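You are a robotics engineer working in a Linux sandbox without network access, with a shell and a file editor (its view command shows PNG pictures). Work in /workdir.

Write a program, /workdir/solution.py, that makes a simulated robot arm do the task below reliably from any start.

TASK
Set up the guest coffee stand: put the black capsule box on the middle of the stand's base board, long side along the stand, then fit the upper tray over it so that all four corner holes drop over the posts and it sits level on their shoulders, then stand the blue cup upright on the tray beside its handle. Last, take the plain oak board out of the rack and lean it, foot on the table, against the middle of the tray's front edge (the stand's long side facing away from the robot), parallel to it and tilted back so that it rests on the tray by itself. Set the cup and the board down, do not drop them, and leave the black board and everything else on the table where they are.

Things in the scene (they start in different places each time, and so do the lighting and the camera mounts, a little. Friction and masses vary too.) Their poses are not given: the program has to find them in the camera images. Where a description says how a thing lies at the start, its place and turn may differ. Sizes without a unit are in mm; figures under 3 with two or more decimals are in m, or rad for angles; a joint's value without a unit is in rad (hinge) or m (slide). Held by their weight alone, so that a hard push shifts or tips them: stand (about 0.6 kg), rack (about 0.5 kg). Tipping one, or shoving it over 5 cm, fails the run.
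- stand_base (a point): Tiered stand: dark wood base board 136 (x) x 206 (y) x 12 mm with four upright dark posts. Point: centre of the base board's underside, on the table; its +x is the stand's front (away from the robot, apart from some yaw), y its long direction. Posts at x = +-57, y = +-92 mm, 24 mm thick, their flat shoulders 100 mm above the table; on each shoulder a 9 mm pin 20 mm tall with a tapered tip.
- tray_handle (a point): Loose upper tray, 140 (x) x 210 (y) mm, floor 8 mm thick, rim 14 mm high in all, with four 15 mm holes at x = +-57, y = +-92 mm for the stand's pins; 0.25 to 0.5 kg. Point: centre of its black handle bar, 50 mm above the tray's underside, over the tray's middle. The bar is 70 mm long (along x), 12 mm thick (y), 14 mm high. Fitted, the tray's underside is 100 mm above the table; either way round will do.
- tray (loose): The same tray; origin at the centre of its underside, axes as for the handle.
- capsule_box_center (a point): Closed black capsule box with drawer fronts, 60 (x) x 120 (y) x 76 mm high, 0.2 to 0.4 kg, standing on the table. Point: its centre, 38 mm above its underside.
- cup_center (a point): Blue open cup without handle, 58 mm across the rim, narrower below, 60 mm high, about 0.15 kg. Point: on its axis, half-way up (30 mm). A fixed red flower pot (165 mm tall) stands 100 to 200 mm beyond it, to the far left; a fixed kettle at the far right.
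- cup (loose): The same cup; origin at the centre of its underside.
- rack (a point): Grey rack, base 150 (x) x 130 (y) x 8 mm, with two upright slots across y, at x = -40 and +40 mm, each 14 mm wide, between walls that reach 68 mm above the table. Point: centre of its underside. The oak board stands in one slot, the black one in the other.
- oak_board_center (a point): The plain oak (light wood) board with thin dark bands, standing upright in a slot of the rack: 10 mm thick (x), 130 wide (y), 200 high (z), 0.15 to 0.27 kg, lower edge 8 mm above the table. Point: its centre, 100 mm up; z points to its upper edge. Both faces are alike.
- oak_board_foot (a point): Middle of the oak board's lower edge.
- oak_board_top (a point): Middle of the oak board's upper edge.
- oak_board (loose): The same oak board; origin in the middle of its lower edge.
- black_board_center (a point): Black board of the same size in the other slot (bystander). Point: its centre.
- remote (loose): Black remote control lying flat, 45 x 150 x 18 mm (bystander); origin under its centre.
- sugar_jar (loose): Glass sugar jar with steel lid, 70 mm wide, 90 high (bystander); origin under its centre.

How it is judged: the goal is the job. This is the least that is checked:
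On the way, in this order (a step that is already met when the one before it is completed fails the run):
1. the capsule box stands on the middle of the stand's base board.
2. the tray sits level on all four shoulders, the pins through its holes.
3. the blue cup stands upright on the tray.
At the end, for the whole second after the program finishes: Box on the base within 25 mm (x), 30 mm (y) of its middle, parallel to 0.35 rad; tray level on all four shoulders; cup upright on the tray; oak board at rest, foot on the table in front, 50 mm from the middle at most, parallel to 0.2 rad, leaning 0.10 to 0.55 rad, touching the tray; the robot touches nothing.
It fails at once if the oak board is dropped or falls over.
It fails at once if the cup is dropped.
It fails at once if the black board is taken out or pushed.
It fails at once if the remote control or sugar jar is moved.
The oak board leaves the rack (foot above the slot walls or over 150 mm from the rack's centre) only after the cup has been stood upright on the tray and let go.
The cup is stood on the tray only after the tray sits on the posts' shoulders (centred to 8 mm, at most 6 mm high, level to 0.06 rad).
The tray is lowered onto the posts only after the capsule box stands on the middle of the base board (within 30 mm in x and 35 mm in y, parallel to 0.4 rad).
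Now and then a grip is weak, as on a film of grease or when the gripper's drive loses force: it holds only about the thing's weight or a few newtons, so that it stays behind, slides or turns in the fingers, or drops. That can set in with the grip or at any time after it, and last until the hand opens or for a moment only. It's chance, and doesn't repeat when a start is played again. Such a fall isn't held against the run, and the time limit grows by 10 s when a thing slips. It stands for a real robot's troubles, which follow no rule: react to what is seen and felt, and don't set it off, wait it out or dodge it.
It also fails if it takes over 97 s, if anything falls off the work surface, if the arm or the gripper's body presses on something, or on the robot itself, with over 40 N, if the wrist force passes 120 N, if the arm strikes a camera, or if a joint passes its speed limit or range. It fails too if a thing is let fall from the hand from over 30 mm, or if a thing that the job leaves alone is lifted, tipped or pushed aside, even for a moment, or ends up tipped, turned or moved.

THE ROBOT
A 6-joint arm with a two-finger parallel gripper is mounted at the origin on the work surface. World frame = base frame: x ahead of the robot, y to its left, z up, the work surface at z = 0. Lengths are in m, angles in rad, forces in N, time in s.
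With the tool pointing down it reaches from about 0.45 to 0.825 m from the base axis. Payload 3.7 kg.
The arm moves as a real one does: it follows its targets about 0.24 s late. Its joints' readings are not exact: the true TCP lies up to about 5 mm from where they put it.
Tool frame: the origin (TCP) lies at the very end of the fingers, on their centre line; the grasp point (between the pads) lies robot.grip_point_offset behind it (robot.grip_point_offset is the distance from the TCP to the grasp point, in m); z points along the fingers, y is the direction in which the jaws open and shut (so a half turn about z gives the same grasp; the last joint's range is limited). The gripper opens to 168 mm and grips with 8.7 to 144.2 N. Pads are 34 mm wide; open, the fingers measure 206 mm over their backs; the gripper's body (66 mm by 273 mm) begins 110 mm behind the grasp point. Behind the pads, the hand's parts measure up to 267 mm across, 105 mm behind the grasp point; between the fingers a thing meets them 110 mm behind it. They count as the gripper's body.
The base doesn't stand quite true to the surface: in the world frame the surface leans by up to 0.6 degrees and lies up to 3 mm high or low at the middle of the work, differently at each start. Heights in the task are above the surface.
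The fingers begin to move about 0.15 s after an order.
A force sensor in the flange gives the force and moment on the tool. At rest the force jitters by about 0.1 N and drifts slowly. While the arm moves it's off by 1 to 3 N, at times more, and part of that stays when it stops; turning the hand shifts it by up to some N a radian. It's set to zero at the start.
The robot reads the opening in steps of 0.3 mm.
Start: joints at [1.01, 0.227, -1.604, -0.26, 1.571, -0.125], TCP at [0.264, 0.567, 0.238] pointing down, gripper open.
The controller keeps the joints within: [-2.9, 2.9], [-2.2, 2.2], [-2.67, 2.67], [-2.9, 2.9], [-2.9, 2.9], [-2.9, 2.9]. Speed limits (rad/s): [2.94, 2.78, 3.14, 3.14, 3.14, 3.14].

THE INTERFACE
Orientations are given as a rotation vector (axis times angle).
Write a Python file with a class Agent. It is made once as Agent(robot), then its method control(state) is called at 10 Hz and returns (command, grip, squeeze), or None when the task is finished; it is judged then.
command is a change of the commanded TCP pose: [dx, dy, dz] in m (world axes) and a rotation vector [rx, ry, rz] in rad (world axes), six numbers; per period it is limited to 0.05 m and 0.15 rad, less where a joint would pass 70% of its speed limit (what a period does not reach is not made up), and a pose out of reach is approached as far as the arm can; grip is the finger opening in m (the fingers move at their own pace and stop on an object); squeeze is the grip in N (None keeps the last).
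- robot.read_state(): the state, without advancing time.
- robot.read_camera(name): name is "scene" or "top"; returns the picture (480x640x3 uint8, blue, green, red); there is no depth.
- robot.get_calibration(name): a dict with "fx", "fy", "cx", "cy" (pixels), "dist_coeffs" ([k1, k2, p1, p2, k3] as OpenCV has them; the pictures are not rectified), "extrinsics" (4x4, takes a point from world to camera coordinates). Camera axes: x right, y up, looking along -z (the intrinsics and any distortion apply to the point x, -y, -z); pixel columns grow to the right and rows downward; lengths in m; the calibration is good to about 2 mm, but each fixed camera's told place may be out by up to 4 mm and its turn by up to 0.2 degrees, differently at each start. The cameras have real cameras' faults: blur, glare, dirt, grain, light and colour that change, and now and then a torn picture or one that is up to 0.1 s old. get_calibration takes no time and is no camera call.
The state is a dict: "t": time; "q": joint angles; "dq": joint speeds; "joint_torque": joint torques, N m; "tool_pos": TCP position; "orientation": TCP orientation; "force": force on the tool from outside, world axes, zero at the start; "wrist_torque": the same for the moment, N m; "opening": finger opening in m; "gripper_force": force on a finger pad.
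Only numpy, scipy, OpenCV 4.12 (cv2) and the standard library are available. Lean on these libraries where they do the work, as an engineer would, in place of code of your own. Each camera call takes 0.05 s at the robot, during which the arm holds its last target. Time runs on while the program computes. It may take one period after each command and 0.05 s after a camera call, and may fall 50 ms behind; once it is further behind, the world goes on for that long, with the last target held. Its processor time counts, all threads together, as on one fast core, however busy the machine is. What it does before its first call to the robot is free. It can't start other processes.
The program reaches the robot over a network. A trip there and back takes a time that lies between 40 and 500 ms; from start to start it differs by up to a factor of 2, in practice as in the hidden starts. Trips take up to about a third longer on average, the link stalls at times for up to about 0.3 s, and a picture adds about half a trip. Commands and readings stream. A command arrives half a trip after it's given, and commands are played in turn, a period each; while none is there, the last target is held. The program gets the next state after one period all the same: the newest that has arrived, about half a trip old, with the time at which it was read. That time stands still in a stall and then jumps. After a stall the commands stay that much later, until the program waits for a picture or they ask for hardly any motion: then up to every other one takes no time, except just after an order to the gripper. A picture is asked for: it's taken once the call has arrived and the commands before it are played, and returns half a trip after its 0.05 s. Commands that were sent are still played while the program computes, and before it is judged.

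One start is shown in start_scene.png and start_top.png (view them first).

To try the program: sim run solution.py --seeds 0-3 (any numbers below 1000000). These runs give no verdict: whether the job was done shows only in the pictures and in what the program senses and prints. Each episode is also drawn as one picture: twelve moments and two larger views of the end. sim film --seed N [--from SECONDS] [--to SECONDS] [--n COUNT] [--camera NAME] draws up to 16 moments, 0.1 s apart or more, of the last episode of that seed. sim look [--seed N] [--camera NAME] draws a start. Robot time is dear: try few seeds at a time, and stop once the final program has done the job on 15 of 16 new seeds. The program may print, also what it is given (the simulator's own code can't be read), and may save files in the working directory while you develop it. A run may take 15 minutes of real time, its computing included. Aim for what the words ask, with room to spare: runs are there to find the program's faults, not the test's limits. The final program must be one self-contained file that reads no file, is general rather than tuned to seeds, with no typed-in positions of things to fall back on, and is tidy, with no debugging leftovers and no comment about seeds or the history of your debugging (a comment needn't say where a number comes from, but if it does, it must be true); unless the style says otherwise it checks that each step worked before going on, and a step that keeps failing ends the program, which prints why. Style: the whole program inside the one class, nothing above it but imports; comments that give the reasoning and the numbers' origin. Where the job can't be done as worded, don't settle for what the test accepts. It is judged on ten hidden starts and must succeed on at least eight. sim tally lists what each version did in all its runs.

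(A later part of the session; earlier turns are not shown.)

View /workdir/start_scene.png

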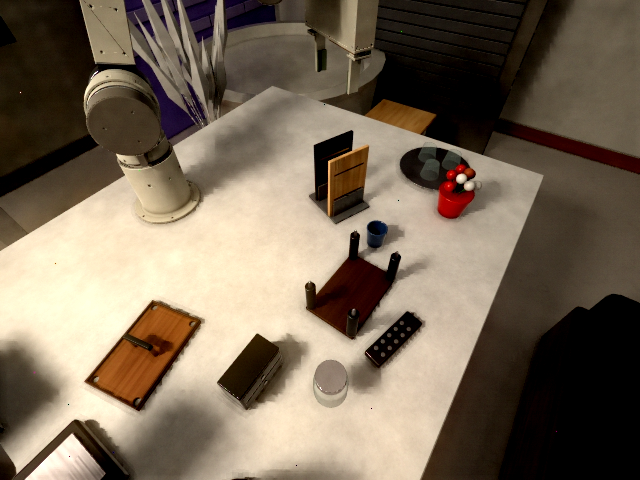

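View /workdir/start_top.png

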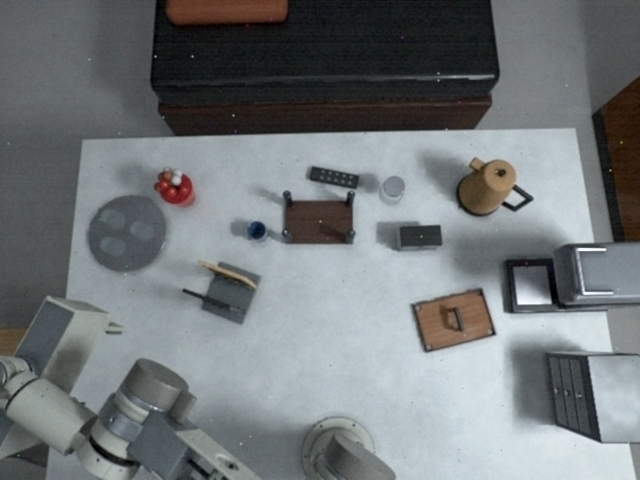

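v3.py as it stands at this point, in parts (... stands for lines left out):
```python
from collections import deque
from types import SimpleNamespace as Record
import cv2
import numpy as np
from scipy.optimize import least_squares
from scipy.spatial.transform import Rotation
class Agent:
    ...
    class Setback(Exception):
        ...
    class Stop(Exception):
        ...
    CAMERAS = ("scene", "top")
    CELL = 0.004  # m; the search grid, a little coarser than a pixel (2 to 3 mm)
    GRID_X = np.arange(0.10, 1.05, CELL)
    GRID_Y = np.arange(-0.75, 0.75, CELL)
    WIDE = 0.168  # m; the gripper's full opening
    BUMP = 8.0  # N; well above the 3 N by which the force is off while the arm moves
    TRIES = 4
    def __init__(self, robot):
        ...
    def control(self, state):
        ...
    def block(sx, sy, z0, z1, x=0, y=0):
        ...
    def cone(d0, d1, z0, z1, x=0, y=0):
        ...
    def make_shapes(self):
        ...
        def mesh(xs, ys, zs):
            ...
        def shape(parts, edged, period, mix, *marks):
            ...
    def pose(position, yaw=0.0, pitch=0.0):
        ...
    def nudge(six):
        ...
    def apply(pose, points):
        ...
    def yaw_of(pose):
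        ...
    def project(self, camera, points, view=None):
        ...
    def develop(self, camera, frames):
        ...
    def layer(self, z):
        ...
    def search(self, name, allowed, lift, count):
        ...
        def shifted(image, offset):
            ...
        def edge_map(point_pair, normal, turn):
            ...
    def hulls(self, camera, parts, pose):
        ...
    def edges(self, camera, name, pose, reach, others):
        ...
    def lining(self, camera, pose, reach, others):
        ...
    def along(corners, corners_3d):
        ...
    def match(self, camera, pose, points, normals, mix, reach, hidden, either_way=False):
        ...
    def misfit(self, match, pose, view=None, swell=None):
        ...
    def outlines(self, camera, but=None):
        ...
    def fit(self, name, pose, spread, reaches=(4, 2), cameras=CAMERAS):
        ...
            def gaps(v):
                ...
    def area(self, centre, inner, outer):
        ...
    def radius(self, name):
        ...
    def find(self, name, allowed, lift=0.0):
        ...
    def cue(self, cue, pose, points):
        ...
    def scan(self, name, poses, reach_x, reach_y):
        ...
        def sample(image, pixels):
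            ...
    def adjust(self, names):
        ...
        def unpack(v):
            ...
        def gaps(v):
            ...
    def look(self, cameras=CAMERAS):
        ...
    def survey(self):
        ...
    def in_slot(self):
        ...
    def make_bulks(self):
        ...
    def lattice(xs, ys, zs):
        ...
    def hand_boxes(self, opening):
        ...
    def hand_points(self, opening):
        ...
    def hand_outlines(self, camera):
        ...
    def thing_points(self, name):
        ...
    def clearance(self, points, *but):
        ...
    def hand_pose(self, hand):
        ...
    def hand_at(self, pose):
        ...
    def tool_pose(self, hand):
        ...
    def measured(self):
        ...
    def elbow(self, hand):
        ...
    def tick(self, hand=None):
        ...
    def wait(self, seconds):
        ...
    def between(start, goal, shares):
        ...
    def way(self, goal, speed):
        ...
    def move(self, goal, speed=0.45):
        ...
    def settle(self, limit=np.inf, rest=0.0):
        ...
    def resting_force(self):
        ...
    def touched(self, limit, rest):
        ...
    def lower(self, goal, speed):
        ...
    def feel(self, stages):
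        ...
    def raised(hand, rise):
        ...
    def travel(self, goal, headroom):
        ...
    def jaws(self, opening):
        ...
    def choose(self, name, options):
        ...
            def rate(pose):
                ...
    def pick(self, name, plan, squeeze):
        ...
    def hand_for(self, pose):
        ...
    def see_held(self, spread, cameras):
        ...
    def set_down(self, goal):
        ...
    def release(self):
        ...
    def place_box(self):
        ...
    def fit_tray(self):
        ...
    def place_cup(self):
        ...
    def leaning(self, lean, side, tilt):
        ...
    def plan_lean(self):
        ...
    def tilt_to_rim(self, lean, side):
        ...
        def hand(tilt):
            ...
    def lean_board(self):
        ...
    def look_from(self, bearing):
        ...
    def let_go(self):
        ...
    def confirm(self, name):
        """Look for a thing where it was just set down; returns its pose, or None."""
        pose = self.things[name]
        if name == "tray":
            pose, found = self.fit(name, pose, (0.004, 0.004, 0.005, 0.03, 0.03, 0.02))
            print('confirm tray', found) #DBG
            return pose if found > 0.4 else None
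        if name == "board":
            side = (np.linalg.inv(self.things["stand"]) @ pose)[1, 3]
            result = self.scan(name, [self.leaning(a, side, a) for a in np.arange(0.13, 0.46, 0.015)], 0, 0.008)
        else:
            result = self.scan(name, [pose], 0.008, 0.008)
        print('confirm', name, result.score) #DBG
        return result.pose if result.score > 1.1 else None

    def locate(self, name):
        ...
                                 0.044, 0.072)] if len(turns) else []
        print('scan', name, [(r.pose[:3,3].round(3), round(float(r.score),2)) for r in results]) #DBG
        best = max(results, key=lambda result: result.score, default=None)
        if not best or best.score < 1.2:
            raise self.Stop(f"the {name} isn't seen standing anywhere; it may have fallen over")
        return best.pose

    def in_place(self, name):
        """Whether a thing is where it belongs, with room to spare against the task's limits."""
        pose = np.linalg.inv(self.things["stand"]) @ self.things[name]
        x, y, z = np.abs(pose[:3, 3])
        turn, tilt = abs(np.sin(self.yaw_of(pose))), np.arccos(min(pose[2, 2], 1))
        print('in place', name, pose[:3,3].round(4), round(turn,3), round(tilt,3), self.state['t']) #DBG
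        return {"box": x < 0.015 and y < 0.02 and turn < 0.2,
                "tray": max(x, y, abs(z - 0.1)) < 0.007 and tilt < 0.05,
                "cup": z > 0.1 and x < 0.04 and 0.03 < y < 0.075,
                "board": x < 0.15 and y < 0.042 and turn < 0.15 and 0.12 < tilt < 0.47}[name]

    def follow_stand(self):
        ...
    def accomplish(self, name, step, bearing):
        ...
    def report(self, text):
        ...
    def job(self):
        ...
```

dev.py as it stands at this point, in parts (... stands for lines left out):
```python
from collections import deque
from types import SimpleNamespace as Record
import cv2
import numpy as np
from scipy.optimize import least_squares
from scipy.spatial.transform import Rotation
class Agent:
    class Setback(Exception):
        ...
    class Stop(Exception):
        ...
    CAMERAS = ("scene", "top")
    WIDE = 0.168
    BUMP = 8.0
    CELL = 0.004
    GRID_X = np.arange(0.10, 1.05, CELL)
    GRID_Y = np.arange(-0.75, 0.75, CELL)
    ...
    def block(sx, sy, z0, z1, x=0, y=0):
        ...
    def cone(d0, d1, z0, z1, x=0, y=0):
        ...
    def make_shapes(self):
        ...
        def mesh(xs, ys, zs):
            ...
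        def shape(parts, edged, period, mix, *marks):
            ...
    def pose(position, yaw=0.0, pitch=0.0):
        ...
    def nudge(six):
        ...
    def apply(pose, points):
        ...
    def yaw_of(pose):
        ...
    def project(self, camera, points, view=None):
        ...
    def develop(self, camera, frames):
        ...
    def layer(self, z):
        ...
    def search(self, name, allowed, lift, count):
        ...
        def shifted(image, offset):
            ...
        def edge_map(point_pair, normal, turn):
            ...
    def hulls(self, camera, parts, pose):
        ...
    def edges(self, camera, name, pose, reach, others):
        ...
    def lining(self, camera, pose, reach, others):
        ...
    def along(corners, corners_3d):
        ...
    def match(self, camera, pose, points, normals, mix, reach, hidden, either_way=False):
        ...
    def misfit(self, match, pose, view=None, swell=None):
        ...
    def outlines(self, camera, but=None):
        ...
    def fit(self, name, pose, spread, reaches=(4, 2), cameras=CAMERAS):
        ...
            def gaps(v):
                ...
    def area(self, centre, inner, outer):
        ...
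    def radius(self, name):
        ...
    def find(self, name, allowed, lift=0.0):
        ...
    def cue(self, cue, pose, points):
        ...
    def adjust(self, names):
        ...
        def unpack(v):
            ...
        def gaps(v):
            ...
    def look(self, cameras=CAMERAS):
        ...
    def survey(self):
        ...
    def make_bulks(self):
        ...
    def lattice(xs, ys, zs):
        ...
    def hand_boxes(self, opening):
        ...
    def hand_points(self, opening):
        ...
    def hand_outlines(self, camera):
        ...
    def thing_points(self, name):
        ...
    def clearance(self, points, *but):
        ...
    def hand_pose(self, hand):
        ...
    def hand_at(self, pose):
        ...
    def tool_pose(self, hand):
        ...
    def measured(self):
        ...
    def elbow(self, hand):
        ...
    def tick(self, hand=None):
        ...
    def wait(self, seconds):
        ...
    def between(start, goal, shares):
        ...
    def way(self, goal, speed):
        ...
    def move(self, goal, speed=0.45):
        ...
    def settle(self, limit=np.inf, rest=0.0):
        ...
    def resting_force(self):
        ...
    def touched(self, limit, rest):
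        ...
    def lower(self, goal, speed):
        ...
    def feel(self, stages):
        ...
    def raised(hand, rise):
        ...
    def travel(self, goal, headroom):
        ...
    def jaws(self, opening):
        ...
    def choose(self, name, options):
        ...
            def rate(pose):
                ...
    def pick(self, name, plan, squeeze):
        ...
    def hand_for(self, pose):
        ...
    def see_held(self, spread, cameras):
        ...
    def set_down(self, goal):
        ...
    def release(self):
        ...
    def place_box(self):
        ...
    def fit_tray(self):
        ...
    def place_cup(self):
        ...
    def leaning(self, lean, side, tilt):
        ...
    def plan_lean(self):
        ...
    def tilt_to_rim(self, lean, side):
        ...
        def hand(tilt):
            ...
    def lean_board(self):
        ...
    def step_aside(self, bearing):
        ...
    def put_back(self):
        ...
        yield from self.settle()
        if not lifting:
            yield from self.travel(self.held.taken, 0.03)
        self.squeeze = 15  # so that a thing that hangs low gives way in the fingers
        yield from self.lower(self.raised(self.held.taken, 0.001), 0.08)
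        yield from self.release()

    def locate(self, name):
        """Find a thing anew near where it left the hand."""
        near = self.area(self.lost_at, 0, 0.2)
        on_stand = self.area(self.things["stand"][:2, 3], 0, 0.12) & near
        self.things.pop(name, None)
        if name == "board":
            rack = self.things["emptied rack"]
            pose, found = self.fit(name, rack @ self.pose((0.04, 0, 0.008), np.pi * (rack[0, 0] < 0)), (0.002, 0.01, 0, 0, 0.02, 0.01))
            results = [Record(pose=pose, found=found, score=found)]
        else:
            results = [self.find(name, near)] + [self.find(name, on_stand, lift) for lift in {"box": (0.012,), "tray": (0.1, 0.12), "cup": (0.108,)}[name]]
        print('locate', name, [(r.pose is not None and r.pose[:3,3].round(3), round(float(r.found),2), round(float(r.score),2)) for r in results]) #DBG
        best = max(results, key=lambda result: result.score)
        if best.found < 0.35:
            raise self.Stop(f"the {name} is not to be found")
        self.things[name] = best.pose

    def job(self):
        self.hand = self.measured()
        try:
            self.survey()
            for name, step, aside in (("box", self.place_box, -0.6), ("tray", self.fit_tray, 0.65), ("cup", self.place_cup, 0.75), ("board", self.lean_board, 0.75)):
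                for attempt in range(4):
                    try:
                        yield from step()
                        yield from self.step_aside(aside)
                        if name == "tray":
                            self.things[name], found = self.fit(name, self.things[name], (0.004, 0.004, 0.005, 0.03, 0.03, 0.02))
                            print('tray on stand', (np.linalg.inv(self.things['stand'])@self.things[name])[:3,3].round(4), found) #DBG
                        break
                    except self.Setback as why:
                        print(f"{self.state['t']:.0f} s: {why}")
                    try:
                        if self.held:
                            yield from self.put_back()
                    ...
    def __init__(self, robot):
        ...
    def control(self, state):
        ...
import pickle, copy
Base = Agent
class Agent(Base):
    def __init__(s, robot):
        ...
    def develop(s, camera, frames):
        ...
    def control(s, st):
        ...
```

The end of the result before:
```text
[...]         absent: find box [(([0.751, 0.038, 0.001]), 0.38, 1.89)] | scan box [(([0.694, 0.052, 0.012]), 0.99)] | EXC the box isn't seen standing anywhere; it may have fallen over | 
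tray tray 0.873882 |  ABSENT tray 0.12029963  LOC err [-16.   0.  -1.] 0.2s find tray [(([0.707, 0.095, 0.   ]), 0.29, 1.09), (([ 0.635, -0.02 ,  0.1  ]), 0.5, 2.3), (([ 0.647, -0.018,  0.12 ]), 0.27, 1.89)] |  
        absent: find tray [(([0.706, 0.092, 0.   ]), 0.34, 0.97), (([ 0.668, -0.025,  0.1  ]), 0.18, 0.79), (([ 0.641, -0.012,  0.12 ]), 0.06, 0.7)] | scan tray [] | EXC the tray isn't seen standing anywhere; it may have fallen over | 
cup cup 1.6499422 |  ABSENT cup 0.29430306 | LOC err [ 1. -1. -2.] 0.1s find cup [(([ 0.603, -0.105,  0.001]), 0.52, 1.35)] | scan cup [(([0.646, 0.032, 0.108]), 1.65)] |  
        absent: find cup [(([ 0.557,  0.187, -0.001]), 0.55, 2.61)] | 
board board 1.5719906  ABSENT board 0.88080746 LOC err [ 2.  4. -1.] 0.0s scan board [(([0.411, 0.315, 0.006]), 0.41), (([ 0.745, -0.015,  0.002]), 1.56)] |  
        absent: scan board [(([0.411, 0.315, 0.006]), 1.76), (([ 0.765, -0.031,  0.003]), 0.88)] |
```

```bash
cd /workdir; python3 - <<'E'
s=open('v3.py').read()
def rep(a,b,n=1):
    global s
    assert s.count(a)>=1,a
    s=s.replace(a,b)
def cut(a,b,new):
    global s
    i=s.index(a); j=s.index(b,i); s=s[:i]+new+s[j:]
rep('''        return result.pose if result.score > 1.1 else None''','''        # In trial pictures a thing scored over 1.3 where it was; where it wasn't, the board
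        # scored up to 0.9 (the tray is wooden too) and the others up to 0.4.
        return result.pose if result.score > (1.1 if name == "board" else 0.8) else None''')
cut("    def locate(","    def in_place",'''    def locate(self, name):
        """Search a thing on the stand, in the rack, and on the table near where it left the hand."""
        stand = self.things["stand"]
        self.things.pop(name, None)
        lifts = (0,)
        if name == "tray":
            pose, found = self.fit(name, stand @ self.pose((0, 0, 0.1)), (0.004, 0.004, 0.005, 0.03, 0.03, 0.02))
            if found > 0.7:
                return pose
            lifts = (0, 0.12)  # or on top of the pins
        else:
            scans = {"box": [([stand @ self.pose((0, 0, 0.012), yaw) for yaw in sorted(np.arange(-15, 16) / 10, key=abs)],
                              0.04, 0.048)],
                     "cup": [([stand @ self.pose((0, 0, 0.108))], 0.048, 0.08)],
                     "board": []}[name] or [([self.in_slot()], 0.004, 0.04),
                                            ([self.leaning(a, 0, a) for a in np.arange(0.05, 0.7, 0.02)], 0, 0.06)]
            best = max((self.scan(name, *scan) for scan in scans), key=lambda result: result.score)
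            print('scan', name, best.score) #DBG
            if best.score > 1.2:
                return best.pose
        if name != "board":
            best = max((self.find(name, self.area(self.last_hold, 0, 0.2), lift) for lift in lifts),
                       key=lambda result: result.score)
            print('find', name, best) #DBG
            # These limits lie between the scores of right and of wrong matches in trial pictures.
            if best.found > 0.3 and best.score > {"box": 2.15, "tray": 1.8, "cup": 1.75}[name]:
                return best.pose
        raise self.Stop(f"the {name} isn't seen standing anywhere; it may have fallen over")

''')
open('v3.py','w').write(s)
E
cat > inject.py <<'E'

Logged = Agent
class Agent(Logged):
    PLAN = __PLAN__
    def control(s, st):
        r = Logged.control(s, st)
        if not hasattr(s,'inj'): s.inj=dict(s.PLAN); s.cnt=0; s.op=0
        if r is None: return r
        if s.held and s.held.name in s.inj and s.op==0:
            s.cnt += not s.held.lifting
            if s.cnt >= s.inj[s.held.name]:
                del s.inj[s.held.name]; s.cnt=0; s.op=3; s.w=s.held.width; print('INJECT',s.held.name,st['t'])
        if s.op>0:
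            s.op-=1
            return r[0], s.w+0.008, r[2]
        return r
E
(cat v3.py devtail.py; sed 's/__PLAN__/dict(box=1,tray=1,cup=3,board=25)/' inject.py) > dev.py; sim run dev.py --seeds 4-6 | grep -v -e choose -e printed
```

```text
seed 4: ran (16.67 s, 1.88 s of it while the program computed)
  peaks (forces smoothed over 0.04 s; joint_speed as a share of its limit): {'wrist_N': 4.54, 'joint_speed': 0.31}
    warmth [0.81 0.1 ]
    INJECT box 10.1417
    11 s: the box slipped out of the fingers
    scan box 0.8216834
    find box namespace(pose=array([[ 9.84330721e-01,  1.76239593e-01,  5.71291034e-03,
             5.17413948e-01],
           [-1.76245603e-01,  9.84346063e-01,  5.62128463e-04,
            -3.15624212e-01],
           [-5.52441151e-03, -1.56019564e-03,  9.99983523e-01,
             2.73961692e-03],
           [ 0.00000000e+00,  0.00000000e+00,  0.00000000e+00,
             1.00000000e+00]]), found=np.float32(0.37426263), score=np.float32(2.0612943))
    14 s: stopped: the box isn't seen standing anywhere; it may have fallen over
    key 15241 end 14.0333
seed 5: ran (80.93 s, 2.96 s of it while the program computed)
  peaks (forces smoothed over 0.04 s; joint_speed as a share of its limit): {'wrist_N': 27.6, 'joint_speed': 0.44}
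    warmth [0.54 0.12]
    INJECT box 10.3417
    11 s: the box slipped out of the fingers
    scan box 0.92686623
    find box namespace(pose=array([[ 0.99984035, -0.01758747,  0.00315665,  0.55383956],
           [ 0.01760691,  0.99982551, -0.00624005, -0.29665648],
           [-0.00304636,  0.00629463,  0.99997555, -0.00256757],
           [ 0.        ,  0.        ,  0.        ,  1.        ]]), found=np.float32(0.5435038), score=np.float32(2.237513))
    stand moved [-0.2  0.1] 0.8311839
    in place box [ 0.1076 -0.3631 -0.    ] 0.125 0.0 14.5417
    20 s: the fingers shut to 80 mm on the box
    scan box 1.1307337
    find box namespace(pose=array([[ 0.98762969,  0.15677252,  0.00315665,  0.54998924],
           [-0.15675079,  0.98761847, -0.00624005, -0.29642431],
           [-0.00409584,  0.00566805,  0.99997555, -0.00255397],
           [ 0.        ,  0.        ,  0.        ,  1.        ]]), found=np.float32(0.46499577), score=np.float32(2.1514342))
    stand moved [-0.4  0.2] 0.68771994
    in place box [ 0.1038 -0.3633  0.    ] 0.05 0.0 24.2083
    touch box [ 0.   0.  -0.1] 34.6833
    confirm box 1.5312119
    stand moved [-0.1  0.3] 0.90841943
    in place box [ 0.004  -0.004   0.0119] 0.0 0.0 37.8833
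    INJECT tray 42.9417
    44 s: the tray slipped out of the fingers
    find tray namespace(pose=array([[ 0.96576281,  0.25940747,  0.00315665,  0.43856477],
           [-0.25938469,  0.96575392, -0.00624005, -0.30266513],
           [-0.00466727,  0.00520762,  0.99997555, -0.00224117],
           [ 0.        ,  0.        ,  0.        ,  1.        ]]), found=np.float32(0.9929078), score=np.float32(3.4445868))
    stand moved [-0.8  0.8] 0.6398806
    in place tray [-0.0063 -0.3815 -0.    ] 0.154 0.0 45.2417
    51 s: the grip on the tray is weak
    51 s: the tray slipped out of the fingers
    find tray namespace(pose=array([[ 0.96761591,  0.25240738,  0.00315665,  0.43746899],
           [-0.25238466,  0.96760686, -0.00624005, -0.30042533],
           [-0.00462944,  0.00524128,  0.99997555, -0.00222374],
           [ 0.        ,  0.        ,  0.        ,  1.        ]]), found=np.float32(0.93920434), score=np.float32(3.3332922))
    stand moved [-0.2  0.4] 0.7342119
    in place tray [-0.0077 -0.3794  0.    ] 0.147 0.0 52.7583
    held tray [ 1.1 -1.7 -1.7] [-0.002 -0.006  0.004] 0.9424929
    touch tray True [0.  0.  0.2] 66.3
    confirm tray 0.86893165
    in place tray [0.0003 0.0007 0.1002] 0.005 0.012 68.9083
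    INJECT cup 75.275
    76 s: the cup slipped out of the fingers
    scan cup 0.57595265
    find cup namespace(pose=array([[ 9.99995018e-01,  9.84896488e-06,  3.15665461e-03,
             6.54395382e-01],
           [ 9.84896488e-06,  9.99980531e-01, -6.24005201e-03,
             3.15252650e-01],
           [-3.15665461e-03,  6.24005201e-03,  9.99975548e-01,
             9.33440154e-04],
           [ 0.00000000e+00,  0.00000000e+00,  0.00000000e+00,
             1.00000000e+00]]), found=np.float32(0.28183407), score=np.float32(1.4887254))
    78 s: stopped: the cup isn't seen standing anywhere; it may have fallen over
    key 38207 end 78.275
seed 6: ran (16.47 s, 1.87 s of it while the program computed)
  peaks (forces smoothed over 0.04 s; joint_speed as a share of its limit): {'wrist_N': 4.85, 'joint_speed': 0.26}
    warmth [0.61 0.21]
    INJECT box 9.9333
    11 s: the box slipped out of the fingers
    scan box 0.83693016
    find box namespace(pose=array([[ 9.54610100e-01, -2.97848727e-01,  2.38574054e-03,
             5.49144814e-01],
           [ 2.97846408e-01,  9.54612943e-01,  1.28299880e-03,
            -3.30634920e-01],
           [-2.65959836e-03, -5.14179359e-04,  9.99996331e-01,
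             2.22469187e-03],
           [ 0.00000000e+00,  0.00000000e+00,  0.00000000e+00,
             1.00000000e+00]]), found=np.float32(0.46342716), score=np.float32(1.9185933))
    14 s: stopped: the box isn't seen standing anywhere; it may have fallen over
    key 25952 end 13.6333
seed 4 drawn, picture: /workdir/pics/film_41_4.png
seed 5 drawn, picture: /workdir/pics/film_41_5.png
seed 6 drawn, picture: /workdir/pics/film_41_6.png
3 run
```

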